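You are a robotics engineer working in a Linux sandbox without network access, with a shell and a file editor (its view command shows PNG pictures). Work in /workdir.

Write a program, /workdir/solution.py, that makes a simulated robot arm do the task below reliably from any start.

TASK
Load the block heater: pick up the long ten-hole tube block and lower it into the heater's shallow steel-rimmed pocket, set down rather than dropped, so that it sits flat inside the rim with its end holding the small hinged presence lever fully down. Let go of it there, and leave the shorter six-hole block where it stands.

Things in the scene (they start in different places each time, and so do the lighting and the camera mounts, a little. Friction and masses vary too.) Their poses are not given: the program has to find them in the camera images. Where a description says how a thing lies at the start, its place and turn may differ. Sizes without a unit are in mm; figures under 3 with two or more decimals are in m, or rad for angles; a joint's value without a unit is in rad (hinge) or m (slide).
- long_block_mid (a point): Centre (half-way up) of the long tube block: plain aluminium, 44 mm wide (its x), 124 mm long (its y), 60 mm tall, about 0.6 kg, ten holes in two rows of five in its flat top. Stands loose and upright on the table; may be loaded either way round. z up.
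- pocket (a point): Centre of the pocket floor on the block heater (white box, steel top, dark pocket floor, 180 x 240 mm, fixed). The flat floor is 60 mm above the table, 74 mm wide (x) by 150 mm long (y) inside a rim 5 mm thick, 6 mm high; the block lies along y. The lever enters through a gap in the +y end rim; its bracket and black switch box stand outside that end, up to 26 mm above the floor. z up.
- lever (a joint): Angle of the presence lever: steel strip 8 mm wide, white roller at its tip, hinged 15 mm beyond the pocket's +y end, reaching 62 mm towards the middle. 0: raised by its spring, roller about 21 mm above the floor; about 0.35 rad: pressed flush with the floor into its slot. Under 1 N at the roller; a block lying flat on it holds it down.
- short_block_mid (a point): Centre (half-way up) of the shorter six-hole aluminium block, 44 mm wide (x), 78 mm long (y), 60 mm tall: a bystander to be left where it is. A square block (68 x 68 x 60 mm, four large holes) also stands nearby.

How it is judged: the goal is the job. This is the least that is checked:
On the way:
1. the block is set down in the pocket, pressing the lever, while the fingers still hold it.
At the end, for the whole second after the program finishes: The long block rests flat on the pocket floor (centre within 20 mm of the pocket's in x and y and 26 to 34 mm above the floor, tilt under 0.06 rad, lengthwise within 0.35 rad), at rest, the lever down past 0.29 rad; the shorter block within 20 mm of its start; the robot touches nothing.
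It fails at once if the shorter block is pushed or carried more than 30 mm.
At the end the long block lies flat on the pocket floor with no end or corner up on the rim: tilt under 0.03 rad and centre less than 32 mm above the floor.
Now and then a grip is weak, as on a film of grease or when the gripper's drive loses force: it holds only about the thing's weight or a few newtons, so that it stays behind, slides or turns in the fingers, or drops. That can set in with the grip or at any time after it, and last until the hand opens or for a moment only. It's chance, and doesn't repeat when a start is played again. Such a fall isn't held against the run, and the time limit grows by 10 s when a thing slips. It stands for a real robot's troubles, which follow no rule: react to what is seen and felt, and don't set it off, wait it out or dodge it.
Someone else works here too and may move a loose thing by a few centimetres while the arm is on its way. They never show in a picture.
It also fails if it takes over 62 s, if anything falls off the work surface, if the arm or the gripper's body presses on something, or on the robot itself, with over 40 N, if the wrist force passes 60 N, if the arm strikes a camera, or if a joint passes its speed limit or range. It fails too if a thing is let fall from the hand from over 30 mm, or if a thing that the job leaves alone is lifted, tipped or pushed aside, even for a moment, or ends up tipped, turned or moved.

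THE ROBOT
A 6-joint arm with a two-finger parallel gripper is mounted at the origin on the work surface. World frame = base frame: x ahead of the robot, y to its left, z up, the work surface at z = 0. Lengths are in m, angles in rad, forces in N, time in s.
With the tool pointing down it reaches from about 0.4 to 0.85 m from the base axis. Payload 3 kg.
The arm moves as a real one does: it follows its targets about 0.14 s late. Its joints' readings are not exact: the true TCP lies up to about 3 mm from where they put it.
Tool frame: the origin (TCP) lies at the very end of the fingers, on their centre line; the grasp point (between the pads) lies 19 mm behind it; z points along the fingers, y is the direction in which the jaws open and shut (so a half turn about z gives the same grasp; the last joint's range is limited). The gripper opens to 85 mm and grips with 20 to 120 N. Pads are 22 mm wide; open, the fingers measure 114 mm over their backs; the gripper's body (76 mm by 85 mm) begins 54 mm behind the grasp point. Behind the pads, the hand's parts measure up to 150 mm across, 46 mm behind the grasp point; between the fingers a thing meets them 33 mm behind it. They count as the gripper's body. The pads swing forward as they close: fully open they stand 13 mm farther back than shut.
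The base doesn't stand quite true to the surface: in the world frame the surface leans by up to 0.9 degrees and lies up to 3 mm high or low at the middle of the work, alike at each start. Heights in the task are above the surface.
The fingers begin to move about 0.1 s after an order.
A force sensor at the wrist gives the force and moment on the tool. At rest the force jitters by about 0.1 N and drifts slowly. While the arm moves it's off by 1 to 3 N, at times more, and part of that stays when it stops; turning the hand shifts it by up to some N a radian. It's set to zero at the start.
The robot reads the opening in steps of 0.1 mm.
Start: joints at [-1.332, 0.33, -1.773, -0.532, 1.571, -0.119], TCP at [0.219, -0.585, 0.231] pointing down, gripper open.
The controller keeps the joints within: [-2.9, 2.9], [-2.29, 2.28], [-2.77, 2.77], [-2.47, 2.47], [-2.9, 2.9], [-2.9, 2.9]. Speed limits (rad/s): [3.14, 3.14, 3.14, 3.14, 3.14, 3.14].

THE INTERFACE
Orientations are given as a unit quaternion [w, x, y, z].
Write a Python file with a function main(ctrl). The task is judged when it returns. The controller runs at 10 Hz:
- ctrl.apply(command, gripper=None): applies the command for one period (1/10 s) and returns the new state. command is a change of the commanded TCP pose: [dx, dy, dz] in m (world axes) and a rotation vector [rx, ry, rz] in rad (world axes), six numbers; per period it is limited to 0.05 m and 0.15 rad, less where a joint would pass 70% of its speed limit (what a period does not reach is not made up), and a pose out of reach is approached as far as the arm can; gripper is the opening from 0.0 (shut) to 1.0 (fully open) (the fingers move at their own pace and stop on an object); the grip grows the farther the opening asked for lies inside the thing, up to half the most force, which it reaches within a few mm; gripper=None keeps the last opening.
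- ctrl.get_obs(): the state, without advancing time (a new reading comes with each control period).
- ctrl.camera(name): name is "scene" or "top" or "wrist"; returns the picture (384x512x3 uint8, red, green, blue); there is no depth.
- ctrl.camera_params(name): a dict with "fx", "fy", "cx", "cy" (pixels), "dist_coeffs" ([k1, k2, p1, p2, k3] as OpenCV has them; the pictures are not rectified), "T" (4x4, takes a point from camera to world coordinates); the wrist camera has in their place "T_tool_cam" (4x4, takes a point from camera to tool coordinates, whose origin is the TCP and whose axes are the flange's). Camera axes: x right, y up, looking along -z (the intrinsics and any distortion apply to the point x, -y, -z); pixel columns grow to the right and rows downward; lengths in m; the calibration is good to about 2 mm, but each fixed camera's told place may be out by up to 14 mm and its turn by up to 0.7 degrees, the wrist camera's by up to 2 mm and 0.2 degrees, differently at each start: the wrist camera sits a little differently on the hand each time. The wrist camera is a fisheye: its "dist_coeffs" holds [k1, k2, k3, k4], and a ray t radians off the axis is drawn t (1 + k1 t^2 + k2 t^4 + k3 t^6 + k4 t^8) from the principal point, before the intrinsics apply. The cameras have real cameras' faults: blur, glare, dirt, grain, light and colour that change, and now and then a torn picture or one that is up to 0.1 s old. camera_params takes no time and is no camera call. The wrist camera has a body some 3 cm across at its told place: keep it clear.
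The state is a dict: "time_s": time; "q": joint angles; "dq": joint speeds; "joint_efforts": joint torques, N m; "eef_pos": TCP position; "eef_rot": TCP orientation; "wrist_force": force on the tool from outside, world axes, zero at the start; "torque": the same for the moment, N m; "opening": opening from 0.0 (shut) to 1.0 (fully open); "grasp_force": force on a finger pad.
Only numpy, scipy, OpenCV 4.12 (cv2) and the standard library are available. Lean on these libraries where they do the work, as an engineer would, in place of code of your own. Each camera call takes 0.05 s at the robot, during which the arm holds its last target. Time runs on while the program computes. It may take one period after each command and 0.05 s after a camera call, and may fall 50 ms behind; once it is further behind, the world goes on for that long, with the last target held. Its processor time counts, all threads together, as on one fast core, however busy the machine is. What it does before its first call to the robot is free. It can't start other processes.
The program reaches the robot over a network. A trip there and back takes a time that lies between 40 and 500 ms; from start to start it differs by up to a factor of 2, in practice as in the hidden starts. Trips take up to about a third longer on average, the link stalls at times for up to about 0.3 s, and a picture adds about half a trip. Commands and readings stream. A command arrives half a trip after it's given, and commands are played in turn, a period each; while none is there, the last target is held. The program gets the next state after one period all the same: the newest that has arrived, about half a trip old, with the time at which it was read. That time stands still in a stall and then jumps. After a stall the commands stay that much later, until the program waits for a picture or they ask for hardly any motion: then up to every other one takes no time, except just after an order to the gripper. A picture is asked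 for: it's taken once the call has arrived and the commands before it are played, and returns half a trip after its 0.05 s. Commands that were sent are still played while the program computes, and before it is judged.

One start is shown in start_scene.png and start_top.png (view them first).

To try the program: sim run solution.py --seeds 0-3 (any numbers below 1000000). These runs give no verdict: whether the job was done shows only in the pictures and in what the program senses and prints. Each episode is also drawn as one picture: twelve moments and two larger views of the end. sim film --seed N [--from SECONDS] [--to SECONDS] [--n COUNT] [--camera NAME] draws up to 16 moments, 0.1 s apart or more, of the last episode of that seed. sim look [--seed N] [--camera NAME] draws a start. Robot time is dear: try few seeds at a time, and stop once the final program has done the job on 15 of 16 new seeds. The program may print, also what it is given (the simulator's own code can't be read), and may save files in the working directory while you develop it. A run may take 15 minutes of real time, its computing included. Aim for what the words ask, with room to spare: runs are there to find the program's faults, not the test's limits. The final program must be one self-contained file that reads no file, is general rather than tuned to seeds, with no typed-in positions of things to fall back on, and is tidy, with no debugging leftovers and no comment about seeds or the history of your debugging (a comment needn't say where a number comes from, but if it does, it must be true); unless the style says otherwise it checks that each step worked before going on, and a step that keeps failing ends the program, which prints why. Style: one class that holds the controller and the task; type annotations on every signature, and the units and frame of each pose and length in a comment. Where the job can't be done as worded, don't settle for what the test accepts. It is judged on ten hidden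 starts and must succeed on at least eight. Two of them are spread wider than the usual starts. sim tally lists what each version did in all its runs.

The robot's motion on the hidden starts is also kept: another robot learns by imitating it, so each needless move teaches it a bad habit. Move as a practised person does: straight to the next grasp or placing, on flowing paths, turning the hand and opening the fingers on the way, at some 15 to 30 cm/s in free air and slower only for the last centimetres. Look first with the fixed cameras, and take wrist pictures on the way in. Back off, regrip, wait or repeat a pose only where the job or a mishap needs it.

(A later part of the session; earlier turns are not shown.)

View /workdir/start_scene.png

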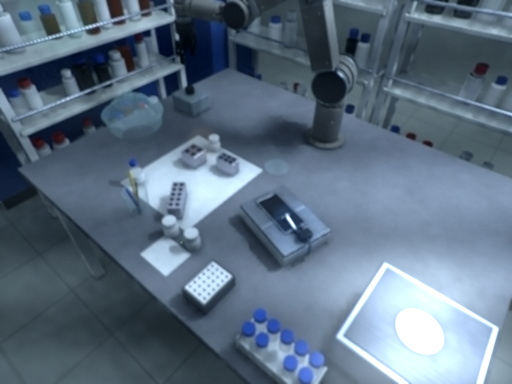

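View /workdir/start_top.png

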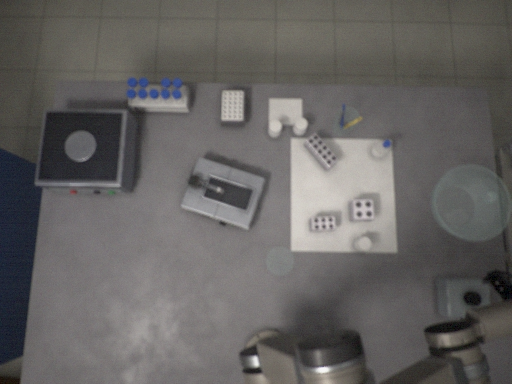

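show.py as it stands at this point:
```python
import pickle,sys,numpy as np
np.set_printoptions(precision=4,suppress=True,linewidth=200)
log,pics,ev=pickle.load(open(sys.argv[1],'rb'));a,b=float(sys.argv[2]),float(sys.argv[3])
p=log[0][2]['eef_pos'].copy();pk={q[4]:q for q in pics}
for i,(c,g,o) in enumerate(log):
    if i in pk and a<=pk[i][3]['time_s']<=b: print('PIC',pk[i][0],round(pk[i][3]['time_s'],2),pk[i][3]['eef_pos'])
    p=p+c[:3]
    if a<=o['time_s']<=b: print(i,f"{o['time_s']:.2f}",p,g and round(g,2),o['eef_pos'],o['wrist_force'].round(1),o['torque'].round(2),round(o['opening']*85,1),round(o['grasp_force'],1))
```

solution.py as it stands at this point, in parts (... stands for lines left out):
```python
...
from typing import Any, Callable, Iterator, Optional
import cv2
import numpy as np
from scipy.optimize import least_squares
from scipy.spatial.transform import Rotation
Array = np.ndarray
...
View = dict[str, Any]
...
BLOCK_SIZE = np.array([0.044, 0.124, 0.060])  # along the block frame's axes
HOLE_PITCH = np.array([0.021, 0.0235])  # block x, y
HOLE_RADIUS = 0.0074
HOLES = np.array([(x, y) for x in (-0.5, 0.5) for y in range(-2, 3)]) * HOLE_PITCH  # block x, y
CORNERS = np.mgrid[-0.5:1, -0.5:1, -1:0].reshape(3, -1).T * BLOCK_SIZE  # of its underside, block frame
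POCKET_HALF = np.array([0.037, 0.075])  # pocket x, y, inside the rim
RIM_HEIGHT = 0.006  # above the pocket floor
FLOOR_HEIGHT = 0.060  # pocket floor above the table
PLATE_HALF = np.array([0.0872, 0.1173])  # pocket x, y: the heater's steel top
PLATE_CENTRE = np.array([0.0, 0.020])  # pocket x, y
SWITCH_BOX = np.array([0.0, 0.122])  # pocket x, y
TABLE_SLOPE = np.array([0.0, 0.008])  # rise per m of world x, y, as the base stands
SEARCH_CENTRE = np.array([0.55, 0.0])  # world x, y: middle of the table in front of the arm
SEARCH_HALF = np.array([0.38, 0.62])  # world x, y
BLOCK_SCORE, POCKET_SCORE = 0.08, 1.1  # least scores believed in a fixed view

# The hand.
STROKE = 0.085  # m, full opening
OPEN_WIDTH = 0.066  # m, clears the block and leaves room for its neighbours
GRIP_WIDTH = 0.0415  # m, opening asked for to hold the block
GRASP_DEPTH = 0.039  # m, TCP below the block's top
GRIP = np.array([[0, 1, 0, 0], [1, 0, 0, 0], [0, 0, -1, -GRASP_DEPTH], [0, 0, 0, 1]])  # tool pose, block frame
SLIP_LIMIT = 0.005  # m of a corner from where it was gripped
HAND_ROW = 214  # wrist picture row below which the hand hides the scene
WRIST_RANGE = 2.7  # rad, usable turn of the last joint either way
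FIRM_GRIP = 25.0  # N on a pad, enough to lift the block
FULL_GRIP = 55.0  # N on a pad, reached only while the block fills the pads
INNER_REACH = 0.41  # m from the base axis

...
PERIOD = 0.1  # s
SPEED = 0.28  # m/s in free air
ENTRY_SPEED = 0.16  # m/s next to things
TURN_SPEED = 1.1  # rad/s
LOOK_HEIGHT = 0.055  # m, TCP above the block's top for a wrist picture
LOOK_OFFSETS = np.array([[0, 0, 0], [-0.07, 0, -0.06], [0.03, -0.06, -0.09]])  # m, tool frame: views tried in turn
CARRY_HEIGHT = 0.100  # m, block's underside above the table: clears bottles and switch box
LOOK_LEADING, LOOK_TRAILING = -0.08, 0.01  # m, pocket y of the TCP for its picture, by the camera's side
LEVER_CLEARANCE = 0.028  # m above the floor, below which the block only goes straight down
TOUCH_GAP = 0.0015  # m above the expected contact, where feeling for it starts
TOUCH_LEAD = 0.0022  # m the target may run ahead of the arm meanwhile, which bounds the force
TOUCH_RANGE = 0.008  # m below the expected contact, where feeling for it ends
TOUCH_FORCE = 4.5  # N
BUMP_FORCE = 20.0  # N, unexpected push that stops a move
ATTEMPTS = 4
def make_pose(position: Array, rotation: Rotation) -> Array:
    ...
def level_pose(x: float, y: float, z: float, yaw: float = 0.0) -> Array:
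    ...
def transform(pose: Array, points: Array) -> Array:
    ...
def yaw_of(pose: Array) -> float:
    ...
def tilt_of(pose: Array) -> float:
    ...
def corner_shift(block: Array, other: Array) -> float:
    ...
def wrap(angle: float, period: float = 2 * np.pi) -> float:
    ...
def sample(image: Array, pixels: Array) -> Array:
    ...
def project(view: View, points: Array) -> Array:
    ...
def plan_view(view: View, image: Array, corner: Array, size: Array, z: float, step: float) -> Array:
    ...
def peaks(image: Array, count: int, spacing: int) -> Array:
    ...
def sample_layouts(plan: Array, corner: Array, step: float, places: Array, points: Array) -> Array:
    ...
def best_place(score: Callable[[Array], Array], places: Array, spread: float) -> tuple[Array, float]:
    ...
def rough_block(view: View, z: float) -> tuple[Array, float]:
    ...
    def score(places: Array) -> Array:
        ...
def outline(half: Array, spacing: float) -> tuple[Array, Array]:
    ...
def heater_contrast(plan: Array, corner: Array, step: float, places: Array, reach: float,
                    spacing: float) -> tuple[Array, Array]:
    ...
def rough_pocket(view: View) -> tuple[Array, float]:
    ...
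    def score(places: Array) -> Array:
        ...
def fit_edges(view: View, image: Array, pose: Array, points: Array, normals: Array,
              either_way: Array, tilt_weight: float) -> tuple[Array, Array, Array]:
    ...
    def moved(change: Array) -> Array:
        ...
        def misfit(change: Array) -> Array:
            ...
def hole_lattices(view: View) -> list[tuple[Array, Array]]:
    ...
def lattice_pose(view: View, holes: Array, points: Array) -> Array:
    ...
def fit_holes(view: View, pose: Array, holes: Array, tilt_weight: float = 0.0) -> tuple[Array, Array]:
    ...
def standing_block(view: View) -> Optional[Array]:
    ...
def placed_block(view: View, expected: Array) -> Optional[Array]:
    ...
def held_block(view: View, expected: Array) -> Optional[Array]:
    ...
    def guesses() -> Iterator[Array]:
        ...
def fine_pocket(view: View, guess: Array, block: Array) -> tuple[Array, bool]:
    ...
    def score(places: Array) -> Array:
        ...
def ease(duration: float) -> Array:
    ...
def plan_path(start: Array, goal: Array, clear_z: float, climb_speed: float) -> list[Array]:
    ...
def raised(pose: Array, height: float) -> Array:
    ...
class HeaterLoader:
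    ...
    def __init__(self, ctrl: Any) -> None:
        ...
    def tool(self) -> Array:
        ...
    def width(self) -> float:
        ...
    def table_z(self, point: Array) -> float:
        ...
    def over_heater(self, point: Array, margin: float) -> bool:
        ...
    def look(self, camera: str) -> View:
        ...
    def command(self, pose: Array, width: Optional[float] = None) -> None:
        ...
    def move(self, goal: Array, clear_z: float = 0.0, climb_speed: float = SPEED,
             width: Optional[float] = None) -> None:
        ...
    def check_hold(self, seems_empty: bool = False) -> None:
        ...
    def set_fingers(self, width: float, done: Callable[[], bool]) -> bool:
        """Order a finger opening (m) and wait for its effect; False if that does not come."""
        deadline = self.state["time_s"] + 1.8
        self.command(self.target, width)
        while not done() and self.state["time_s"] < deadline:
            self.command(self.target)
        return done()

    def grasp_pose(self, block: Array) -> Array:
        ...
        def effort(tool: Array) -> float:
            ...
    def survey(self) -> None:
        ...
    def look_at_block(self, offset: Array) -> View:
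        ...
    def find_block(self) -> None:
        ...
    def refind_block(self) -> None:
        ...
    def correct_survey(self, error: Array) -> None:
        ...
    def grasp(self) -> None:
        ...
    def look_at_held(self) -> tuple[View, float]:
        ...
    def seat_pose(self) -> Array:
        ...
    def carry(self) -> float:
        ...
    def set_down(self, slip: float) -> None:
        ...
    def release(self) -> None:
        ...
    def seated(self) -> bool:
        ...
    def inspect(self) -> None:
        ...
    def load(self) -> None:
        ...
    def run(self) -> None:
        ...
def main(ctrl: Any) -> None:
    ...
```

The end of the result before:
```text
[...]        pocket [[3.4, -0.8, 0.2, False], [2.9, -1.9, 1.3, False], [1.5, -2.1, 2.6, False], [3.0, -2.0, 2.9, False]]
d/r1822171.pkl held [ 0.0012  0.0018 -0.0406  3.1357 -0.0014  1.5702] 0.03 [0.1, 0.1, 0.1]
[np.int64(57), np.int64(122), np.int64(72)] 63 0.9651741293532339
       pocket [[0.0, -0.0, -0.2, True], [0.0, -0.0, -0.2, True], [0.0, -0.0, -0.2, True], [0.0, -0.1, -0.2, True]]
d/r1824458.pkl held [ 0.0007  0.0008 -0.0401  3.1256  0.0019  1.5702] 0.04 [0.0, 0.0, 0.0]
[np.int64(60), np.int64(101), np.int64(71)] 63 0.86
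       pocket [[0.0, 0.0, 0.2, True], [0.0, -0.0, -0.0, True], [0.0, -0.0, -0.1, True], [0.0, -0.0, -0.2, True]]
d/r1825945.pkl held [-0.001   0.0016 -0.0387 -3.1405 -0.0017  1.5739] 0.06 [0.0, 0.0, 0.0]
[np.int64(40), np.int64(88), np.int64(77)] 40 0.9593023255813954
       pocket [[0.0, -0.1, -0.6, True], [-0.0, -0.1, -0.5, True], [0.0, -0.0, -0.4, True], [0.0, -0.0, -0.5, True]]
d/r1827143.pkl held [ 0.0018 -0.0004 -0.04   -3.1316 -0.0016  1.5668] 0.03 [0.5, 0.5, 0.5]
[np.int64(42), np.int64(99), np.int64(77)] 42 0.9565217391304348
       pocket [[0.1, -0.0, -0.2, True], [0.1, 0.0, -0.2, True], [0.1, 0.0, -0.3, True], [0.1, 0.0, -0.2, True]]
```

```bash
cd /workdir; sed -i '/^    print(\[np.sum(fits/d; s/LOOK_TRAILING = -0.08, 0.01 /LOOK_TRAILING = -0.08, 0.014 /' solution.py
mk(){ cat solution.py hook.py; cat <<E
def inject(s,cmd,g):
    L=getattr(s,'L',None)
    if L is None or L.held is None: return cmd,g
    if not hasattr(s,'t0') and s.phase=='carry' and np.linalg.norm(L.target[:2,3]-L.pocket[:2,3])<$1: s.t0=len(s.log); print('inject at',L.target[:3,3]); return cmd,$2/85
    if hasattr(s,'t0') and len(s.log)==s.t0+$3: return cmd,GRIP_WIDTH/STROKE
    return cmd,g
E
}
mk 0.27 47 2 > devA.py; mk 0.14 47 2 > devB.py; mk 0.03 47 2 > devC.py; mk 0.2 44.2 1 > devD.py
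for p in A:6 B:7 C:8 D:9; do sim run dev${p%:*}.py --seeds ${p#*:} | grep -v -e release -e survey; done
```

```text
seed 6: ran (14.58 s, 0.6 s of it while the program computed)
  peaks (forces smoothed over 0.04 s; joint_speed as a share of its limit): {'wrist_N': 9.48, 'joint_speed': 0.27}
  printed:
    3.8 find_block [ 0.586  -0.0732  0.0561 -0.0084 -0.0018 -2.7257]
    5.5 grasp (array([ 0.5868, -0.0738,  0.0184]), array([-1.5,  0.7,  2.6]), 63.8, 43.2)
    inject at [ 0.5906 -0.0188  0.1196]
    Setback: the block slipped out of the fingers.
    Stopped: no camera shows the long block standing upright.
    /workdir/d/r1848872.pkl
seed 6 drawn, picture: /workdir/pics/film_17_6.png
1 run
seed 7: ran (17.67 s, 0.05 s of it while the program computed)
  peaks (forces smoothed over 0.04 s; joint_speed as a share of its limit): {'wrist_N': 23.42, 'joint_speed': 0.48}
  printed:
    2.9 find_block [ 0.5006 -0.2633  0.0537  0.0093  0.0006  1.2691]
    4.5 grasp (array([ 0.5018, -0.2629,  0.016 ]), array([-0.3, -1.4, 13.5]), 62.8, 43.2)
    inject at [0.5634 0.0074 0.1179]
    Setback: the block slipped out of the fingers.
    8.3 find_block [ 0.5781  0.0924  0.1214 -0.0515  0.0033 -0.2145]
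    10.0 grasp (array([0.5788, 0.0915, 0.0844]), array([ 4.7, -0.5,  3.7]), 61.6, 43.2)
       guess [ 0.5917  0.1291  0.0569 -0.2203] vision [ 0.5898  0.1313  0.0556 -0.2094] True
    11.4 carry (array([ 0.5898,  0.1313,  0.0569,  0.0018,  0.0011, -0.2094]), array([-0.0028,  0.0004, -0.0368, -3.0847, -0.0005,  1.5706]), 0.005669925381210638)
    14.3 set_down (array([0.5905, 0.1303, 0.081 ]), array([-1. , -1.2, -0.4]), 62.3, 43.2)
    The long block sits in the pocket.
    /workdir/d/r1853829.pkl
seed 7 drawn, picture: /workdir/pics/film_18_7.png
1 run
seed 8: ran (18.09 s, 0.06 s of it while the program computed)
  peaks (forces smoothed over 0.04 s; joint_speed as a share of its limit): {'wrist_N': 14.79, 'joint_speed': 0.29}; upsets: ['long_block was moved 16 mm at 3.2 s']
  printed:
    3.9 find_block [ 0.6754 -0.0229  0.0548 -0.0111 -0.0135 -2.2975]
    5.5 grasp (array([ 0.6758, -0.0231,  0.0169]), array([ 0.8, -0.6,  3.7]), 63.6, 43.2)
    inject at [0.5025 0.2327 0.118 ]
    Setback: the block slipped out of the fingers.
    9.7 find_block [ 0.4891  0.2417  0.1185 -0.0111  0.0036 -2.9187]
    11.3 grasp (array([0.4899, 0.2412, 0.0808]), array([ 0.3,  0.1, -1.3]), 62.7, 43.2)
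       guess [0.4898 0.2423 0.057  0.2203] vision [0.4836 0.2409 0.058  0.2357] True
    12.7 carry (array([0.4836, 0.2409, 0.058 , 0.0007, 0.001 , 0.2357]), array([-0.0028,  0.0002, -0.0377,  3.1328, -0.0025,  1.5724]), 0.0038993843799687462)
    14.8 set_down (array([0.4846, 0.2382, 0.0807]), array([-0.6,  0.1, -0.7]), 62.6, 43.2)
    The long block sits in the pocket.
    /workdir/d/r1858578.pkl
seed 8 drawn, picture: /workdir/pics/film_19_8.png
1 run
seed 9: ran (18.48 s, 0.12 s of it while the program computed)
  peaks (forces smoothed over 0.04 s; joint_speed as a share of its limit): {'wrist_N': 18.26, 'joint_speed': 0.41}; upsets: ['long_block was moved 22 mm at 2.3 s']
  printed:
    3.2 find_block [ 0.4022 -0.1212  0.0551  0.0005  0.0143 -0.9852]
    4.8 grasp (array([ 0.4024, -0.1208,  0.0171]), array([-0.6,  1.3,  3. ]), 60.3, 43.2)
    inject at [0.4404 0.092  0.1192]
    Setback: the block slipped out of the fingers.
    9.4 find_block [ 0.4553  0.0317  0.0564 -0.0037 -0.0057  2.5197]
    10.9 grasp (array([0.4565, 0.0304, 0.0188]), array([ 0.1, -0.9, -0.3]), 61.2, 43.2)
       guess [0.477  0.265  0.0582 0.2203] vision [0.4596 0.259  0.0576 0.2355] True
    13.2 carry (array([ 0.4596,  0.259 ,  0.0581, -0.0011, -0.003 ,  0.2355]), array([-0.0012,  0.0018, -0.0386,  3.1406, -0.0041,  1.5697]), 0.002110011560411248)
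    15.1 set_down (array([0.4619, 0.2584, 0.0806]), array([-1.3, -0.6,  1.2]), 63.0, 43.2)
    The long block sits in the pocket.
    /workdir/d/r1862457.pkl
seed 9 drawn, picture: /workdir/pics/film_20_9.png
1 run
```

```bash
cd /workdir; sim film --seed 6 --from 6 --to 7.6 --n 12 --camera scene; python3 show.py d/r1848872.pkl 5.5 7.6;  python3 show.py d/r1853829.pkl 11.2 15
```

View /workdir/pics/film_17_6.png

```text
picture: /workdir/pics/part_0_6.png
46 5.59 [ 0.5861 -0.0732  0.0192] None [ 0.5868 -0.0738  0.0183] [ 0.  -0.4 -0.1] [ 0.04 -0.15 -0.02] 43.2 63.2
47 5.67 [ 0.5861 -0.0732  0.0277] None [ 0.5868 -0.0738  0.0183] [ 0.1 -0.4 -0.2] [ 0.03 -0.13 -0.  ] 43.2 63.2
48 5.79 [ 0.5861 -0.0732  0.0448] None [ 0.5867 -0.0738  0.0183] [ 1.9 -1.1  7.7] [-0.01 -0.65 -0.03] 43.2 64.0
49 5.88 [ 0.5861 -0.0732  0.0683] None [ 0.5867 -0.0738  0.0183] [ 2.1 -1.   7.8] [-0.   -0.66 -0.03] 43.2 64.0
50 5.99 [ 0.5863 -0.0709  0.0918] None [ 0.5863 -0.0737  0.0184] [ 0.8  0.5 -6.7] [ 0.03 -0.16  0.01] 43.2 62.4
51 6.10 [ 0.587  -0.0619  0.1089] None [ 0.5841 -0.0731  0.0245] [-1.5 -0.1 -8.3] [0.01 0.05 0.  ] 43.2 62.2
52 6.17 [ 0.5886 -0.0437  0.1174] None [ 0.5847 -0.0733  0.0358] [-0.4 -0.1 -8.8] [ 0.01 -0.03 -0.  ] 43.2 62.3
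53 6.29 [ 0.5907 -0.0188  0.1195] None [ 0.5845 -0.0732  0.0589] [ 0.3 -0.6 -6.7] [-0.08 -0.04  0.01] 43.2 62.3
54 6.39 [0.593  0.0084 0.1195] 0.55 [ 0.5826 -0.0701  0.0787] [-0.3 -0.6 -6.3] [-0.14 -0.05  0.01] 43.2 62.3
55 6.50 [0.5953 0.0356 0.1195] None [ 0.5825 -0.0608  0.0966] [-0.4 -0.8 -6.4] [-0.15 -0.01  0.  ] 43.2 62.3
56 6.59 [0.5975 0.0628 0.1195] 0.49 [ 0.5838 -0.0464  0.1063] [-0.8 -2.2 -6.9] [-0.13 -0.02  0.02] 43.2 62.3
57 6.68 [0.5998 0.09   0.1195] None [ 0.5855 -0.0264  0.1107] [ 0.3 -0.5 -6.9] [-0.07 -0.02  0.  ] 43.2 62.4
58 6.79 [0.6021 0.1172 0.1195] None [0.5886 0.0009 0.1135] [ 0.4 -0.6  1.3] [-0.   -0.02 -0.01] 47.0 0.0
59 6.90 [0.6044 0.1444 0.1195] None [0.5918 0.0297 0.1167] [-0.1 -1.4 -0.2] [ 0.   -0.01  0.02] 45.6 0.0
60 6.99 [0.6067 0.1716 0.1195] None [0.5947 0.0543 0.119 ] [-0.3 -0.3  1. ] [-0.01  0.    0.02] 41.5 0.0
61 7.08 [0.6065 0.1696 0.1195] 0.78 [0.5968 0.0791 0.1193] [-0.8  0.   0.7] [0.   0.02 0.01] 41.5 0.0
62 7.19 [0.6057 0.1617 0.1192] None [0.5993 0.1084 0.1193] [ 0.6 -0.3 -0.6] [-0.   -0.    0.02] 41.5 0.0
63 7.29 [0.6041 0.146  0.1187] None [0.6017 0.1355 0.1194] [ 0.2 -0.1  1. ] [-0.   -0.01 -0.  ] 41.5 0.0
64 7.39 [0.6018 0.1243 0.118 ] None [0.6033 0.1583 0.1193] [0.2 2.3 0.7] [ 0.12 -0.01  0.01] 42.0 0.0
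65 7.46 [0.5994 0.1007 0.1173] None [0.6036 0.1643 0.1193] [-0.1  1.   0. ] [ 0.09 -0.    0.01] 50.9 0.0
66 7.60 [0.5969 0.077  0.1165] None [0.6043 0.1632 0.1194] [-0.6  0.9 -0.2] [ 0.09  0.03 -0.01] 65.9 0.0
PIC wrist 11.37 [0.5947 0.1425 0.1189]
100 11.37 [0.5944 0.1417 0.1179] None [0.5947 0.1425 0.1189] [ 0.2 -0.5 -6.9] [-0.01 -0.01  0.  ] 43.2 61.8
101 11.68 [0.5932 0.1387 0.1179] None [0.5947 0.1426 0.1185] [ 0.4 -0.8 -6.7] [-0.01 -0.01  0.  ] 43.2 61.8
102 11.78 [0.5916 0.1346 0.1169] None [0.5947 0.1426 0.1184] [ 0.4 -0.7 -6.8] [-0.02 -0.02 -0.  ] 43.2 61.8
103 11.87 [0.5904 0.1316 0.1131] None [0.5947 0.1426 0.1185] [ 0.3 -0.7 -6.8] [-0.01 -0.02  0.  ] 43.2 61.8
104 11.93 [0.5901 0.1305 0.1064] None [0.5947 0.1426 0.1185] [ 0.6 -1.4 -6.8] [-0.12 -0.02  0.01] 43.2 61.8
105 12.08 [0.5901 0.1305 0.0997] None [0.5928 0.1409 0.1163] [ 0.2 -0.  -7. ] [-0.03 -0.01 -0.01] 43.2 61.8
106 12.18 [0.5901 0.1305 0.0959] None [0.5913 0.1367 0.1144] [-0.4 -0.4 -7.2] [-0.11  0.03  0.  ] 43.2 61.7
107 12.28 [0.5901 0.1305 0.095 ] None [0.5915 0.133  0.1138] [ 0.6 -0.4 -5.3] [-0.12 -0.02 -0.01] 43.2 61.7
108 12.39 [0.5901 0.1305 0.095 ] None [0.591  0.1312 0.1075] [-0.3 -0.2 -6.8] [-0.13  0.03  0.  ] 43.2 61.7
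109 12.47 [0.5901 0.1305 0.095 ] None [0.5906 0.1307 0.1026] [-0.4 -0.5 -7. ] [-0.12  0.03  0.  ] 43.2 61.7
PIC wrist 12.89 [0.5901 0.1303 0.0957]
110 12.99 [0.5901 0.1305 0.0938] None [0.5901 0.1303 0.0957] [ 0.2 -0.  -6.3] [-0.11 -0.01 -0.  ] 43.2 61.7
111 13.10 [0.5901 0.1305 0.0904] None [0.5901 0.1303 0.0956] [ 0.2 -0.1 -6.3] [-0.09 -0.   -0.01] 43.2 61.7
112 13.19 [0.5901 0.1305 0.0859] None [0.5901 0.1303 0.0955] [ 0.2 -0.2 -6.1] [-0.13  0.02  0.  ] 43.2 61.7
113 13.30 [0.5901 0.1305 0.0826] None [0.5901 0.1303 0.0949] [ 0.3 -0.3 -5.9] [-0.12  0.01  0.02] 43.2 61.7
114 13.38 [0.5902 0.1305 0.0814] None [0.5901 0.1303 0.0933] [-0.2 -0.7 -6.1] [-0.12  0.02 -0.02] 43.2 61.7
115 13.50 [0.5902 0.1305 0.0813] None [0.5901 0.1303 0.0893] [ 0.  -0.4 -6.2] [-0.12  0.02  0.  ] 43.2 61.7
116 13.60 [0.5902 0.1305 0.0811] None [0.5901 0.1303 0.0855] [ 0.2 -0.5 -6.8] [-0.13  0.02 -0.02] 43.2 61.7
117 13.68 [0.5902 0.1305 0.081 ] None [0.5901 0.1303 0.0834] [-0.1 -0.7 -6.6] [-0.12  0.03 -0.01] 43.2 61.7
118 13.80 [0.5902 0.1305 0.0808] None [0.5901 0.1303 0.0822] [ 0.  -0.4 -6.1] [-0.12  0.03  0.  ] 43.2 61.7
119 13.90 [0.5902 0.1305 0.0802] None [0.5902 0.1303 0.0819] [-0.2 -0.4 -6.2] [-0.12  0.04  0.01] 43.2 61.7
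120 14.00 [0.5902 0.1305 0.0797] None [0.5902 0.1303 0.0817] [-0.  -0.4 -6.2] [-0.1   0.03 -0.  ] 43.2 61.7
121 14.09 [0.5902 0.1305 0.0795] None [0.5902 0.1303 0.0815] [ 0.  -0.5 -6.2] [-0.12  0.03 -0.01] 43.2 61.7
122 14.18 [0.5902 0.1305 0.0793] None [0.5902 0.1303 0.0813] [-0.4 -0.9 -4.8] [-0.08  0.04 -0.  ] 43.2 61.7
123 14.30 [0.5902 0.1305 0.0791] None [0.5905 0.1303 0.081 ] [-1.  -1.2 -0.4] [0.17 0.16 0.05] 43.2 62.3
124 14.39 [0.5902 0.1305 0.0791] 0.78 [0.5906 0.1303 0.0809] [-1.3 -1.4  3.2] [0.34 0.28 0.07] 43.2 62.9
125 14.50 [0.5902 0.1305 0.0791] None [0.5907 0.1304 0.0809] [-2.1 -1.2  7.5] [0.52 0.51 0.08] 43.2 63.4
126 14.57 [0.5902 0.1305 0.0791] None [0.5909 0.1304 0.0809] [-2.3 -0.9  9.2] [0.6  0.64 0.08] 43.2 63.6
127 14.70 [0.5902 0.1305 0.0791] None [0.5907 0.1304 0.0804] [ 0.  -0.6  0.1] [-0.07  0.02 -0.  ] 51.4 0.0
128 14.78 [0.5902 0.1305 0.081 ] 0.78 [0.5907 0.1303 0.0802] [-0.  -0.6  0. ] [-0.05  0.01 -0.  ] 62.3 0.0
129 14.89 [0.5902 0.1305 0.0888] None [0.5907 0.1303 0.0801] [ 0.1 -0.7  0. ] [-0.05  0.01  0.01] 66.0 0.0
130 14.99 [0.5902 0.1305 0.1045] None [0.5907 0.1303 0.0801] [-0.  -0.7 -0. ] [-0.06  0.   -0.02] 66.0 0.0
```

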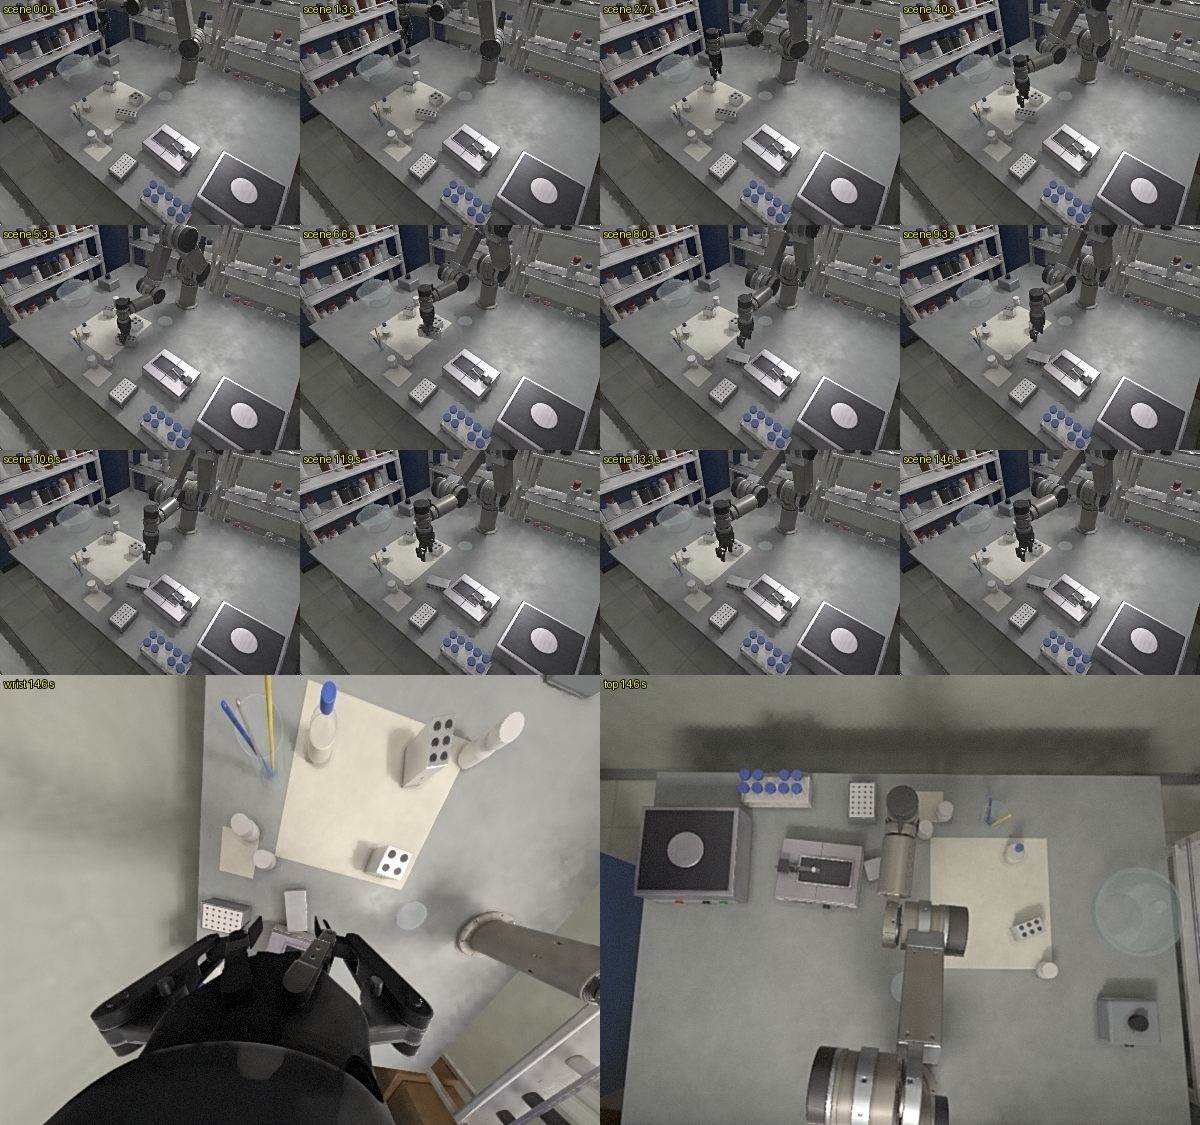

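```bash
cd /workdir; sed -i 's/SLIP_LIMIT = 0.005/SLIP_LIMIT = 0.007/; s/\["time_s"\] + 1.8/["time_s"] + 2.2/' solution.py; cat solution.py; awk 'length>120{print FILENAME": "FNR": "length}' solution.py
```

```text
"""Load the block heater: set the long ten-hole tube block down in the heater's pocket.

The fixed cameras give rough places of block and pocket. One wrist picture on the way in
locates the block by its holes; a second locates the pocket by its rim and shows how the block
sits in the hand. The set-down ends by touch, and a last picture checks the result.

Units: m, rad, N, s. A pose is a 4x4 matrix, in the world frame unless its comment says otherwise.
Block frame: origin in the middle of the top face, y along the block, z up.
Pocket frame: origin in the middle of the floor, y towards the lever, z up.
"""
from typing import Any, Callable, Iterator, Optional

import cv2
import numpy as np
from scipy.optimize import least_squares
from scipy.spatial.transform import Rotation

Array = np.ndarray
# A picture: "grey" (log brightness; from the wrist camera, highlights are stretched against glare),
# "K", "dist", "fisheye", "pose" (OpenCV camera axes to world), "tool" (tool pose when it was taken).
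View = dict[str, Any]

# The things (m).
BLOCK_SIZE = np.array([0.044, 0.124, 0.060])  # along the block frame's axes
HOLE_PITCH = np.array([0.021, 0.0235])  # block x, y
HOLE_RADIUS = 0.0074
HOLES = np.array([(x, y) for x in (-0.5, 0.5) for y in range(-2, 3)]) * HOLE_PITCH  # block x, y
CORNERS = np.mgrid[-0.5:1, -0.5:1, -1:0].reshape(3, -1).T * BLOCK_SIZE  # of its underside, block frame
POCKET_HALF = np.array([0.037, 0.075])  # pocket x, y, inside the rim
RIM_HEIGHT = 0.006  # above the pocket floor
FLOOR_HEIGHT = 0.060  # pocket floor above the table
PLATE_HALF = np.array([0.0872, 0.1173])  # pocket x, y: the heater's steel top
PLATE_CENTRE = np.array([0.0, 0.020])  # pocket x, y
SWITCH_BOX = np.array([0.0, 0.122])  # pocket x, y
TABLE_SLOPE = np.array([0.0, 0.008])  # rise per m of world x, y, as the base stands
SEARCH_CENTRE = np.array([0.55, 0.0])  # world x, y: middle of the table in front of the arm
SEARCH_HALF = np.array([0.38, 0.62])  # world x, y
BLOCK_SCORE, POCKET_SCORE = 0.08, 1.1  # least scores believed in a fixed view

# The hand.
STROKE = 0.085  # m, full opening
OPEN_WIDTH = 0.066  # m, clears the block and leaves room for its neighbours
GRIP_WIDTH = 0.0415  # m, opening asked for to hold the block
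GRASP_DEPTH = 0.039  # m, TCP below the block's top
GRIP = np.array([[0, 1, 0, 0], [1, 0, 0, 0], [0, 0, -1, -GRASP_DEPTH], [0, 0, 0, 1]])  # tool pose, block frame
SLIP_LIMIT = 0.007  # m of a corner from where it was gripped
HAND_ROW = 214  # wrist picture row below which the hand hides the scene
WRIST_RANGE = 2.7  # rad, usable turn of the last joint either way
FIRM_GRIP = 25.0  # N on a pad, enough to lift the block
FULL_GRIP = 55.0  # N on a pad, reached only while the block fills the pads
INNER_REACH = 0.41  # m from the base axis

# The motion.
PERIOD = 0.1  # s
SPEED = 0.28  # m/s in free air
ENTRY_SPEED = 0.16  # m/s next to things
TURN_SPEED = 1.1  # rad/s
LOOK_HEIGHT = 0.055  # m, TCP above the block's top for a wrist picture
LOOK_OFFSETS = np.array([[0, 0, 0], [-0.07, 0, -0.06], [0.03, -0.06, -0.09]])  # m, tool frame: views tried in turn
CARRY_HEIGHT = 0.100  # m, block's underside above the table: clears bottles and switch box
LOOK_LEADING, LOOK_TRAILING = -0.08, 0.014  # m, pocket y of the TCP for its picture, by the camera's side
LEVER_CLEARANCE = 0.028  # m above the floor, below which the block only goes straight down
TOUCH_GAP = 0.0015  # m above the expected contact, where feeling for it starts
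TOUCH_LEAD = 0.0022  # m the target may run ahead of the arm meanwhile, which bounds the force
TOUCH_RANGE = 0.008  # m below the expected contact, where feeling for it ends
TOUCH_FORCE = 4.5  # N
BUMP_FORCE = 20.0  # N, unexpected push that stops a move
ATTEMPTS = 4


def make_pose(position: Array, rotation: Rotation) -> Array:
    """Pose from a position (m) and an orientation in the same frame."""
    pose = np.eye(4)
    pose[:3, :3], pose[:3, 3] = rotation.as_matrix(), position
    return pose


def level_pose(x: float, y: float, z: float, yaw: float = 0.0) -> Array:
    """Pose at x, y, z (m), turned by yaw (rad) about the frame's z."""
    return make_pose(np.array([x, y, z]), Rotation.from_euler("z", yaw))


def transform(pose: Array, points: Array) -> Array:
    """Points (m) given in the pose's own frame, in its parent frame."""
    return points @ pose[:3, :3].T + pose[:3, 3]


def yaw_of(pose: Array) -> float:
    """Heading (rad) of the pose's x axis."""
    return float(np.arctan2(pose[1, 0], pose[0, 0]))


def tilt_of(pose: Array) -> float:
    """Angle (rad) between the pose's z axis and the vertical, up or down."""
    return float(np.arccos(min(1.0, abs(pose[2, 2]))))


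def corner_shift(block: Array, other: Array) -> float:
    """The farthest (m) that a lower corner lies apart between two poses of the block, in one frame."""
    return float(np.linalg.norm(transform(block, CORNERS) - transform(other, CORNERS), axis=1).max())


def wrap(angle: float, period: float = 2 * np.pi) -> float:
    """The angle (rad) brought within half a period of zero."""
    return (angle + period / 2) % period - period / 2


def sample(image: Array, pixels: Array) -> Array:
    """Interpolated values at an (n, m, 2) array of pixels; NaN outside the image."""
    return cv2.remap(image, pixels.astype(np.float32), None, cv2.INTER_LINEAR, borderValue=np.nan)


def project(view: View, points: Array) -> Array:
    """Wrist picture pixels of world points (m)."""
    rays = transform(np.linalg.inv(view["pose"]), points).reshape(-1, 1, 3)
    return cv2.fisheye.projectPoints(rays, np.zeros(3), np.zeros(3), view["K"], view["dist"])[0][:, 0]


def plan_view(view: View, image: Array, corner: Array, size: Array, z: float, step: float) -> Array:
    """The image redrawn on the level plane at world z (m).

    Columns run along world x and rows along world y from corner (world x, y), step (m) apart,
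    over size (m).
    """
    pose = view["pose"]
    to_ray = pose[:3, :3].T @ np.column_stack([[step, 0, 0], [0, step, 0], np.r_[corner, z] - pose[:3, 3]])
    lens = cv2.fisheye if view["fisheye"] else cv2
    maps = lens.initUndistortRectifyMap(view["K"], view["dist"], np.linalg.inv(to_ray), np.eye(3),
                                        tuple(int(n) for n in size / step), cv2.CV_32FC1)
    return cv2.remap(image, *maps, cv2.INTER_LINEAR, borderMode=cv2.BORDER_REPLICATE)


def peaks(image: Array, count: int, spacing: int) -> Array:
    """Pixels of the image's highest local maxima, spacing (pixels) apart."""
    rows, columns = np.nonzero(image == cv2.dilate(image, np.ones((spacing, spacing))))
    return np.column_stack([columns, rows])[np.argsort(-image[rows, columns])[:count]]


def sample_layouts(plan: Array, corner: Array, step: float, places: Array, points: Array) -> Array:
    """Values of a plan view at a thing's points (its x, y in m) for each place (world x, y, yaw)."""
    cos, sin = np.cos(places[:, 2:]), np.sin(places[:, 2:])
    x = places[:, :1] - corner[0] + cos * points[:, 0] - sin * points[:, 1]
    y = places[:, 1:2] - corner[1] + sin * points[:, 0] + cos * points[:, 1]
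    return sample(plan, np.dstack([x, y]) / step)


def best_place(score: Callable[[Array], Array], places: Array, spread: float) -> tuple[Array, float]:
    """The best of the places (world x, y, yaw), refined within about spread (m), and its score."""
    around = np.mgrid[-2:3, -2:3, -2:3].reshape(3, -1).T * [0.5, 0.5, 6.0] * spread
    for shrink in (1.0, 0.4):
        places = places[np.argmax(score(places))] + shrink * around
    scores = score(places)
    return places[np.argmax(scores)], float(scores.max())


def rough_block(view: View, z: float) -> tuple[Array, float]:
    """Place (world x, y, yaw) and score of the long block in a fixed view, its top at world z (m)."""
    corner, step = SEARCH_CENTRE - SEARCH_HALF, 0.0025
    plan = plan_view(view, view["grey"], corner, 2 * SEARCH_HALF, z, step)
    dark = cv2.GaussianBlur(plan, (0, 0), 0.006 / step) - cv2.GaussianBlur(plan, (0, 0), 0.003 / step)
    gap = np.array([0, HOLE_PITCH[1] / 2])
    points = np.vstack([HOLES, HOLES + gap, HOLES - gap])

    def score(places: Array) -> Array:
        holes, ahead, behind = np.split(sample_layouts(dark, corner, step, places, points), 3, axis=1)
        contrast = holes - np.maximum(ahead, behind)
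        return np.nan_to_num(contrast.mean(1) - contrast.std(1), nan=-1.0)

    yaws = np.arange(0, 2 * np.pi, np.pi / 30)
    beside = np.column_stack([np.cos(yaws) * HOLE_PITCH[0] / 2, np.sin(yaws) * HOLE_PITCH[0] / 2, yaws])
    spots = np.pad(corner + step * peaks(dark, 200, 5), ((0, 0), (0, 1)))
    return best_place(score, (spots[:, None] + beside).reshape(-1, 3), 0.003)


def outline(half: Array, spacing: float) -> tuple[Array, Array]:
    """Points (m, pocket x, y) along a rectangle of half size half (m), and their outward normals."""
    points, normals = [], []
    for axis in (0, 1):
        reach = half[1 - axis] - 0.005
        for normal in (np.eye(2)[axis], -np.eye(2)[axis]):
            for along in np.linspace(-reach, reach, int(2 * reach / spacing) + 1):
                if normal[1] < 1 or abs(along) > 0.016:  # the lever crosses the +y end
                    points.append(normal * half + along * np.eye(2)[1 - axis])
                    normals.append(normal)
    return np.array(points), np.array(normals)


def heater_contrast(plan: Array, corner: Array, step: float, places: Array, reach: float,
                    spacing: float) -> tuple[Array, Array]:
    """Edge strengths (-1 to 1) along the rim and along the steel top, for each place (world x, y, yaw).

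    They are taken spacing (m) apart, between points reach (m) to either side of the edge.
    """
    rim, rim_normals = outline(POCKET_HALF, spacing)
    plate, plate_normals = outline(PLATE_HALF, 2 * spacing)
    points, normals = np.vstack([rim, plate + PLATE_CENTRE]), np.vstack([rim_normals, plate_normals])
    contrast = (sample_layouts(plan, corner, step, places, points + reach * normals)
                - sample_layouts(plan, corner, step, places, points - reach * normals))
    return np.tanh(contrast[:, :len(rim)] / 0.25), np.tanh(abs(contrast[:, len(rim):]) / 0.2)


def rough_pocket(view: View) -> tuple[Array, float]:
    """Place (world x, y, yaw) and score of the pocket in a fixed view."""
    corner, step = SEARCH_CENTRE - SEARCH_HALF, 0.004
    plan = plan_view(view, view["grey"], corner, 2 * SEARCH_HALF, FLOOR_HEIGHT, step)
    plan = cv2.GaussianBlur(plan, (0, 0), 1.0)
    dark = cv2.morphologyEx(plan, cv2.MORPH_BLACKHAT, np.ones((27, 27)))
    dark = cv2.GaussianBlur(np.tanh(dark / 0.2), (0, 0), 0.025 / step)
    patch = np.mgrid[-0.01:0.011:0.01, -0.005:0.006:0.01].reshape(2, -1).T

    def score(places: Array) -> Array:
        rim, plate = heater_contrast(plan, corner, step, places, 0.009, 0.02)
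        return np.nan_to_num(rim.mean(1) - rim.std(1) + 0.5 * plate.mean(1), nan=-1.0)

    around = np.mgrid[-0.024:0.025:0.012, -0.024:0.025:0.012, 0:np.pi:np.pi / 16].reshape(3, -1).T
    spots = np.pad(corner + step * peaks(dark, 16, 11), ((0, 0), (0, 1)))
    place = best_place(score, (spots[:, None] + around).reshape(-1, 3), 0.01)[0]
    ends = np.array([place, place + [0, 0, np.pi]])
    box, left, right = (sample_layouts(plan, corner, step, ends, patch + SWITCH_BOX + [x, 0]).mean(1)
                        for x in (0.0, -0.05, 0.05))
    return best_place(score, ends[[np.argmax(np.minimum(left, right) - box)]], 0.005)


def fit_edges(view: View, image: Array, pose: Array, points: Array, normals: Array,
              either_way: Array, tilt_weight: float) -> tuple[Array, Array, Array]:
    """Refine a thing's pose by its edges in a wrist picture; NaN pixels of the image are hidden.

    The points (m, thing's frame) lie on edges that turn brighter along their normals, or, where
    either_way is set, brighter or darker. tilt_weight (pixels/rad) holds the given tilt.
    Also returns which points are in sight, and which of them fit.
    """
    def moved(change: Array) -> Array:
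        return pose @ make_pose(change[:3], Rotation.from_rotvec(change[3:]))

    change, fits = np.zeros(6), np.zeros(len(points), bool)
    for reach in (4.0, 2.0):  # pixels searched either side of an edge
        pixels = project(view, transform(moved(change), points))
        across = project(view, transform(moved(change), points + 0.001 * normals)) - pixels
        across /= np.linalg.norm(across, axis=1, keepdims=True)
        offsets = np.arange(-reach - 0.75, reach + 0.8, 0.25)
        profile = sample(image, pixels[:, None] + offsets[:, None] * across[:, None])
        seen = np.isfinite(profile).all(1)
        slope = np.nan_to_num(profile[:, 6:] - profile[:, :-6])
        slope = np.where(either_way[:, None], abs(slope), slope)
        used = seen & (slope.max(1) > 0.06)
        if used.sum() < 20:
            return pose, seen, fits
        slope, across = slope[used], across[used]
        weight = np.maximum(slope - 0.7 * slope.max(1, keepdims=True), 0)
        weight *= abs(np.arange(slope.shape[1]) - slope.argmax(1)[:, None]) <= 4
        edges = pixels[used] + (weight @ offsets[3:-3] / weight.sum(1))[:, None] * across

        def misfit(change: Array) -> Array:
            gaps = (project(view, transform(moved(change), points[used])) - edges) * across
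            return np.r_[gaps.sum(1), np.repeat(change[3:5] * tilt_weight / 5, 25)]  # split: not taken for outliers

        fit = least_squares(misfit, change, loss="cauchy", f_scale=0.5, max_nfev=8, ftol=1e-3,
                            x_scale=[1, 1, 1, 20, 20, 20])
        change = fit.x
    fits[used] = abs(fit.fun[:len(edges)]) < 0.8
    return moved(change), seen, fits


def hole_lattices(view: View) -> list[tuple[Array, Array]]:
    """Groups of dark round spots in a wrist picture that are spaced like the block's holes.

    Each is a pair: the holes' places (m, block x, y, up to a whole number of pitches in y) and
    the points (m, world) where their rays cut a level plane. The largest group comes first.
    """
    half, step, z = 0.26, 0.0013, view["pose"][2, 3] - 0.2
    corner = view["pose"][:2, 3] - half
    plan = plan_view(view, cv2.GaussianBlur(view["grey"], (0, 0), 0.8), corner, np.full(2, 2 * half), z, step)
    levels = cv2.normalize(plan, None, 0, 255, cv2.NORM_MINMAX, cv2.CV_8U)
    spots = []  # column, row, diameter
    for region in cv2.MSER_create(delta=3, min_area=25, max_area=900).detectRegions(levels)[0]:
        centre = region.mean(0)
        if any(abs(centre[0] - x) + abs(centre[1] - y) < 3 for x, y, _ in spots):
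            continue
        minor, major = np.sqrt(np.linalg.eigvalsh(np.cov(region.T, bias=True)))
        if minor > 0.65 * major and len(region) > 0.93 * 4 * np.pi * minor * major:
            spots.append((*centre, 2 * np.sqrt(len(region) / np.pi)))
    if len(spots) < 4:
        return []
    spots = np.array(spots)
    centres, sizes = spots[:, 0] + 1j * spots[:, 1], spots[:, 2]
< truncated lines 286-423 >
...mb = (np.r_[part, np.ones(count - len(part))] for part in (across, climb))
    positions = start[:3, 3] + np.column_stack([across, across, climb]) * shift
    inner = min(INNER_REACH, np.linalg.norm(start[:2, 3]), np.linalg.norm(goal[:2, 3]))
    positions[:, :2] *= np.maximum(1, inner / np.linalg.norm(positions[:, :2], axis=1, keepdims=True))
    return [make_pose(position, Rotation.from_rotvec(part * turn) * first) for position, part in zip(positions, across)]


def raised(pose: Array, height: float) -> Array:
    """The pose moved up by height (m)."""
    return level_pose(0, 0, height) @ pose


class HeaterLoader:
    """Holds the controller and carries out the task. A step that fails raises RuntimeError."""

    def __init__(self, ctrl: Any) -> None:
        self.ctrl = ctrl
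        self.state = ctrl.get_obs()
        self.target = self.tool()  # commanded tool pose
        self.block = np.eye(4)  # best known pose of the long block
        self.pocket = np.eye(4)  # best known pose of the pocket
        self.held: Optional[Array] = None  # the block's pose in the tool frame, while it is gripped
        self.table_point: Optional[Array] = None  # world point on the table, under the block's first place

    # Sensing

    def tool(self) -> Array:
        """Measured tool pose."""
        return make_pose(self.state["eef_pos"], Rotation.from_quat(self.state["eef_rot"], scalar_first=True))

    def width(self) -> float:
        """Measured finger opening (m)."""
        return self.state["opening"] * STROKE

    def table_z(self, point: Array) -> float:
        """World z (m) of the table under a world point (m)."""
        return self.table_point[2] + TABLE_SLOPE @ (point - self.table_point)[:2]

    def over_heater(self, point: Array, margin: float) -> bool:
        """Whether the world point (m) lies over the heater, widened by margin (m)."""
        local = transform(np.linalg.inv(self.pocket), point)[:2]
        return bool((abs(local - PLATE_CENTRE) < PLATE_HALF + margin).all())

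    def look(self, camera: str) -> View:
        """Take a picture; for the wrist camera, let the arm catch up with its target first."""
        params, wrist = self.ctrl.camera_params(camera), camera == "wrist"
        for _ in range(2 * wrist):
            self.command(self.target)
        picture = self.ctrl.camera(camera)
        self.state = self.ctrl.get_obs()
        pose = self.tool() @ params["T_tool_cam"] if wrist else params["T"]
        grey = cv2.cvtColor(picture, cv2.COLOR_RGB2GRAY).astype(np.float32)
        return {"grey": np.log((grey + 12) / (285 - grey) if wrist else grey + 12),
                "K": np.array([[params["fx"], 0, params["cx"]], [0, params["fy"], params["cy"]], [0, 0, 1]]),
                "dist": np.asarray(params["dist_coeffs"], float), "fisheye": wrist,
                "pose": pose @ np.diag([1.0, -1.0, -1.0, 1.0]), "tool": self.tool()}

    # Moving

    def command(self, pose: Array, width: Optional[float] = None) -> None:
        """Command a tool pose, and optionally a finger opening (m), for one period."""
        turn = Rotation.from_matrix(pose[:3, :3] @ self.target[:3, :3].T).as_rotvec()
        self.state = self.ctrl.apply(np.r_[pose[:3, 3] - self.target[:3, 3], turn],
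                                     None if width is None else width / STROKE)
        self.target = pose

    def move(self, goal: Array, clear_z: float = 0.0, climb_speed: float = SPEED,
             width: Optional[float] = None) -> None:
        """Move the tool to the goal pose (see plan_path), stopping at a bump or if the block is lost."""
        limit = BUMP_FORCE + np.linalg.norm(self.state["wrist_force"])
        for pose in plan_path(self.target, goal, clear_z, climb_speed):
            self.command(pose, width)
            width = None
            if np.linalg.norm(self.state["wrist_force"]) > limit:
                for back in plan_path(self.target, raised(self.tool(), 0.005), 0.0, SPEED):
                    self.command(back)
                raise RuntimeError("the hand bumped into something")
            self.check_hold()

    def check_hold(self, seems_empty: bool = False) -> None:
        """Keep track of the block while it is gripped, and fail if it has left the fingers."""
        if self.held is None:
            return
        if self.state["grasp_force"] > 2 or not (seems_empty or self.width() < GRIP_WIDTH + 0.0006):
            self.block = self.tool() @ self.held
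            return
        self.held = None
        self.block[2, 3] = BLOCK_SIZE[2] + FLOOR_HEIGHT * self.over_heater(self.block[:3, 3], 0.03)
        raise RuntimeError("the block slipped out of the fingers")

    def set_fingers(self, width: float, done: Callable[[], bool]) -> bool:
        """Order a finger opening (m) and wait for its effect; False if that does not come."""
        deadline = self.state["time_s"] + 2.2
        self.command(self.target, width)
        while not done() and self.state["time_s"] < deadline:
            self.command(self.target)
        return done()

    def grasp_pose(self, block: Array) -> Array:
        """Tool pose that grips a block at the given pose across its middle, with the least turning."""
        if tilt_of(block) < 0.07:
            block = level_pose(*block[:3, 3], yaw_of(block))

        def effort(tool: Array) -> float:
            turn = wrap(yaw_of(tool) - yaw_of(self.target))
            last_joint = wrap(np.arctan2(self.target[1, 3], self.target[0, 3]) - yaw_of(self.target))
            last_joint += np.arctan2(tool[1, 3], tool[0, 3]) - np.arctan2(self.target[1, 3], self.target[0, 3]) - turn
            return abs(turn) + np.pi * (abs(last_joint) > WRIST_RANGE)

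        return min(block @ GRIP, block @ level_pose(0, 0, 0, np.pi) @ GRIP, key=effort)

    # The task

    def survey(self) -> None:
        """Find block and pocket roughly with the fixed cameras."""
        block_score = pocket_score = -np.inf
        for camera in ("top", "scene", "top", "scene"):
            view = self.look(camera)
            (x, y, yaw), score = rough_block(view, BLOCK_SIZE[2])
            if score > block_score:
                self.block, block_score = level_pose(x, y, BLOCK_SIZE[2], yaw), score
            (x, y, yaw), score = rough_pocket(view)
            if score > pocket_score:
                self.pocket, pocket_score = level_pose(x, y, FLOOR_HEIGHT, yaw), score
            if block_score > BLOCK_SCORE and pocket_score > POCKET_SCORE:
                return
        if block_score < 0.7 * BLOCK_SCORE or pocket_score < 0.7 * POCKET_SCORE:
            raise RuntimeError("the fixed cameras do not show both the long block and the heater")

    def look_at_block(self, offset: Array) -> View:
        """Picture with the open hand offset (m, tool frame) from its usual place above the expected block."""
        expected = level_pose(*self.block[:3, 3], yaw_of(self.block))
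        goal = raised(self.grasp_pose(expected), GRASP_DEPTH + LOOK_HEIGHT) @ level_pose(*offset)
        self.move(goal, expected[2, 3] + 0.03, width=OPEN_WIDTH)
        return self.look("wrist")

    def find_block(self) -> None:
        """Measure the block from close above, looking more widely if it is not seen where expected."""
        for _ in range(2):
            for offset in LOOK_OFFSETS:
                block = standing_block(self.look_at_block(offset))
                if block is not None:
                    near = np.linalg.norm(block[:2, 3] - self.block[:2, 3]) < 0.07
                    self.block = block
                    if near:
                        return
                    break
            else:
                self.refind_block()
        raise RuntimeError("the wrist camera does not show the long block")

    def refind_block(self) -> None:
        """Find the block roughly with the fixed cameras, on the table or on the heater."""
        for camera in ("scene", "top"):
            view = self.look(camera)
            for z in (BLOCK_SIZE[2], BLOCK_SIZE[2] + FLOOR_HEIGHT):
                (x, y, yaw), score = rough_block(view, z)
                if score > BLOCK_SCORE and (z > BLOCK_SIZE[2]) == self.over_heater(np.array([x, y, z]), 0.0):
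                    self.block = level_pose(x, y, z, yaw)
                    return
        raise RuntimeError("no camera shows the long block standing upright")

    def correct_survey(self, error: Array) -> None:
        """Use the first wrist measurement of the block, error (m, world) from the survey's, for the heater."""
        self.table_point = self.block[:3, 3] - [0, 0, BLOCK_SIZE[2]]
        if np.linalg.norm(error[:2]) < 0.03:  # half of it is put down to the camera: the block may have been moved
            self.pocket[:2, 3] += error[:2] / 2
        self.pocket[2, 3] = self.table_z(self.pocket[:3, 3]) + FLOOR_HEIGHT

    def grasp(self) -> None:
        """Lower the open hand around the block and grip it firmly."""
        if tilt_of(self.block) > 0.6:
            raise RuntimeError("the block leans too far to be gripped")
        goal = self.grasp_pose(self.block)
        if tilt_of(goal) > 0.1:
            self.move(goal @ level_pose(0, 0, -GRASP_DEPTH - 0.03))
            self.move(goal, climb_speed=ENTRY_SPEED)
        else:
            self.move(goal, self.block[2, 3] + 0.015, ENTRY_SPEED)
        for _ in range(2):
            if self.set_fingers(GRIP_WIDTH, lambda: self.state["grasp_force"] > FIRM_GRIP and self.width() < 0.047):
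                self.held = np.linalg.inv(GRIP)
                return
            self.release()
        raise RuntimeError("the fingers did not get a firm grip on the block")

    def look_at_held(self) -> tuple[View, float]:
        """Measure how the block sits in the hand; returns the view and how far (m) the block has shifted."""
        for _ in range(2):
            view = self.look("wrist")
            held = held_block(view, self.held)
            self.check_hold(seems_empty=held is None)
            if held is not None:
                shift = corner_shift(held, self.held)
                self.held = held
                return view, shift
        if self.state["grasp_force"] > FULL_GRIP:  # the holes are lost in glare, but the pads feel no change
            return view, 0.0
        raise RuntimeError("the wrist camera does not show the block in the hand")

    def seat_pose(self) -> Array:
        """Tool pose in which the held block stands in the middle of the pocket."""
        seat = level_pose(*self.pocket[:3, 3], yaw_of(self.pocket)) @ level_pose(0, 0, BLOCK_SIZE[2])
        held = self.held
        if tilt_of(held) < 0.03:
            held = make_pose(held[:3, 3], Rotation.from_euler("xz", [np.pi, yaw_of(held)]))
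        return self.grasp_pose(seat) @ np.linalg.inv(held @ GRIP)

    def carry(self) -> float:
        """Carry the block over the heater and measure the pocket; returns how far (m) the block has slipped."""
        slip = 0.0
        for _ in range(2):
            goal = raised(self.seat_pose(), CARRY_HEIGHT - FLOOR_HEIGHT)
            leading = goal[:3, 0] @ self.pocket[:3, 1] > 0
            goal[:3, 3] += self.pocket[:3, 1] * (LOOK_LEADING if leading else LOOK_TRAILING)
            self.move(goal, min(self.target[2, 3] + BLOCK_SIZE[2], goal[2, 3] - 0.01))
            view, shift = self.look_at_held()
            slip += shift
            self.pocket, sure = fine_pocket(view, self.pocket, view["tool"] @ self.held)
            if sure:
                self.pocket[2, 3] = max(self.pocket[2, 3], self.table_z(self.pocket[:3, 3]) + FLOOR_HEIGHT)
                return slip
        raise RuntimeError("the wrist camera does not show the pocket clearly")

    def set_down(self, slip: float) -> None:
        """Lower the block, which has slipped by slip (m) so far, until it bears on the pocket floor."""
        unloaded = self.state["wrist_force"][2]
        contact = self.seat_pose()
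        if slip > SLIP_LIMIT:  # it may be sliding still: look again on the way down
            self.move(raised(contact, 0.015), contact[2, 3] + LEVER_CLEARANCE, ENTRY_SPEED)
            self.look_at_held()
            contact = self.seat_pose()
        self.move(raised(contact, TOUCH_GAP), min(contact[2, 3] + LEVER_CLEARANCE, self.target[2, 3]), ENTRY_SPEED)
        while self.state["wrist_force"][2] - unloaded < TOUCH_FORCE or self.tool()[2, 3] > contact[2, 3] + 0.012:
            if self.target[2, 3] < contact[2, 3] - TOUCH_RANGE:
                raise RuntimeError("the block did not meet the pocket floor")
            slack = self.target[2, 3] - self.tool()[2, 3] + TOUCH_LEAD
            self.command(raised(self.target, -np.clip(slack, 0.00015, 0.0006)))
            self.check_hold()

    def release(self) -> None:
        """Open the fingers."""
        self.held = None
        if not self.set_fingers(OPEN_WIDTH, lambda: self.width() > BLOCK_SIZE[0] + 0.004):
            raise RuntimeError("the fingers did not open")

    def seated(self) -> bool:
        """Whether the block, as last measured, stands flat on the floor with all corners inside the rim."""
        block = np.linalg.inv(self.pocket) @ self.block
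        inside = (abs(transform(block, CORNERS)[:, :2]) < POCKET_HALF - 0.002).all()
        return bool(inside and tilt_of(block) < 0.07 and abs(block[2, 3] - BLOCK_SIZE[2]) < 0.008)

    def inspect(self) -> None:
        """Withdraw the hand from the block just set down, and measure the block."""
        view = self.look_at_block(LOOK_OFFSETS[0])
        block = placed_block(view, self.block)
        if block is None:
            block = standing_block(view)
        if block is None:
            self.find_block()
        else:
            self.block = block

    def load(self) -> None:
        """Take the block, located or already in the hand, to the pocket and leave it there."""
        if self.held is None:
            self.grasp()
        self.set_down(self.carry())
        self.release()

    def run(self) -> None:
        """Do the task, going on from wherever the block is after a mishap."""
        self.survey()
        surveyed = self.block[:3, 3].copy()
        self.find_block()
        self.correct_survey(self.block[:3, 3] - surveyed)
        for _ in range(ATTEMPTS):
            try:
                self.load()
            except RuntimeError as why:
                print(f"Setback: {why}.")
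                if self.held is None:
                    self.find_block()
                continue
            self.inspect()
            if self.seated():
                print("The long block sits in the pocket.")
                return
            print("Setback: the block is not flat inside the rim.")
        raise RuntimeError(f"the block was not loaded in {ATTEMPTS} attempts")


def main(ctrl: Any) -> None:
    """Load the heater, or print why that could not be done."""
    try:
        HeaterLoader(ctrl).run()
    except RuntimeError as why:
        print(f"Stopped: {why}.")
```

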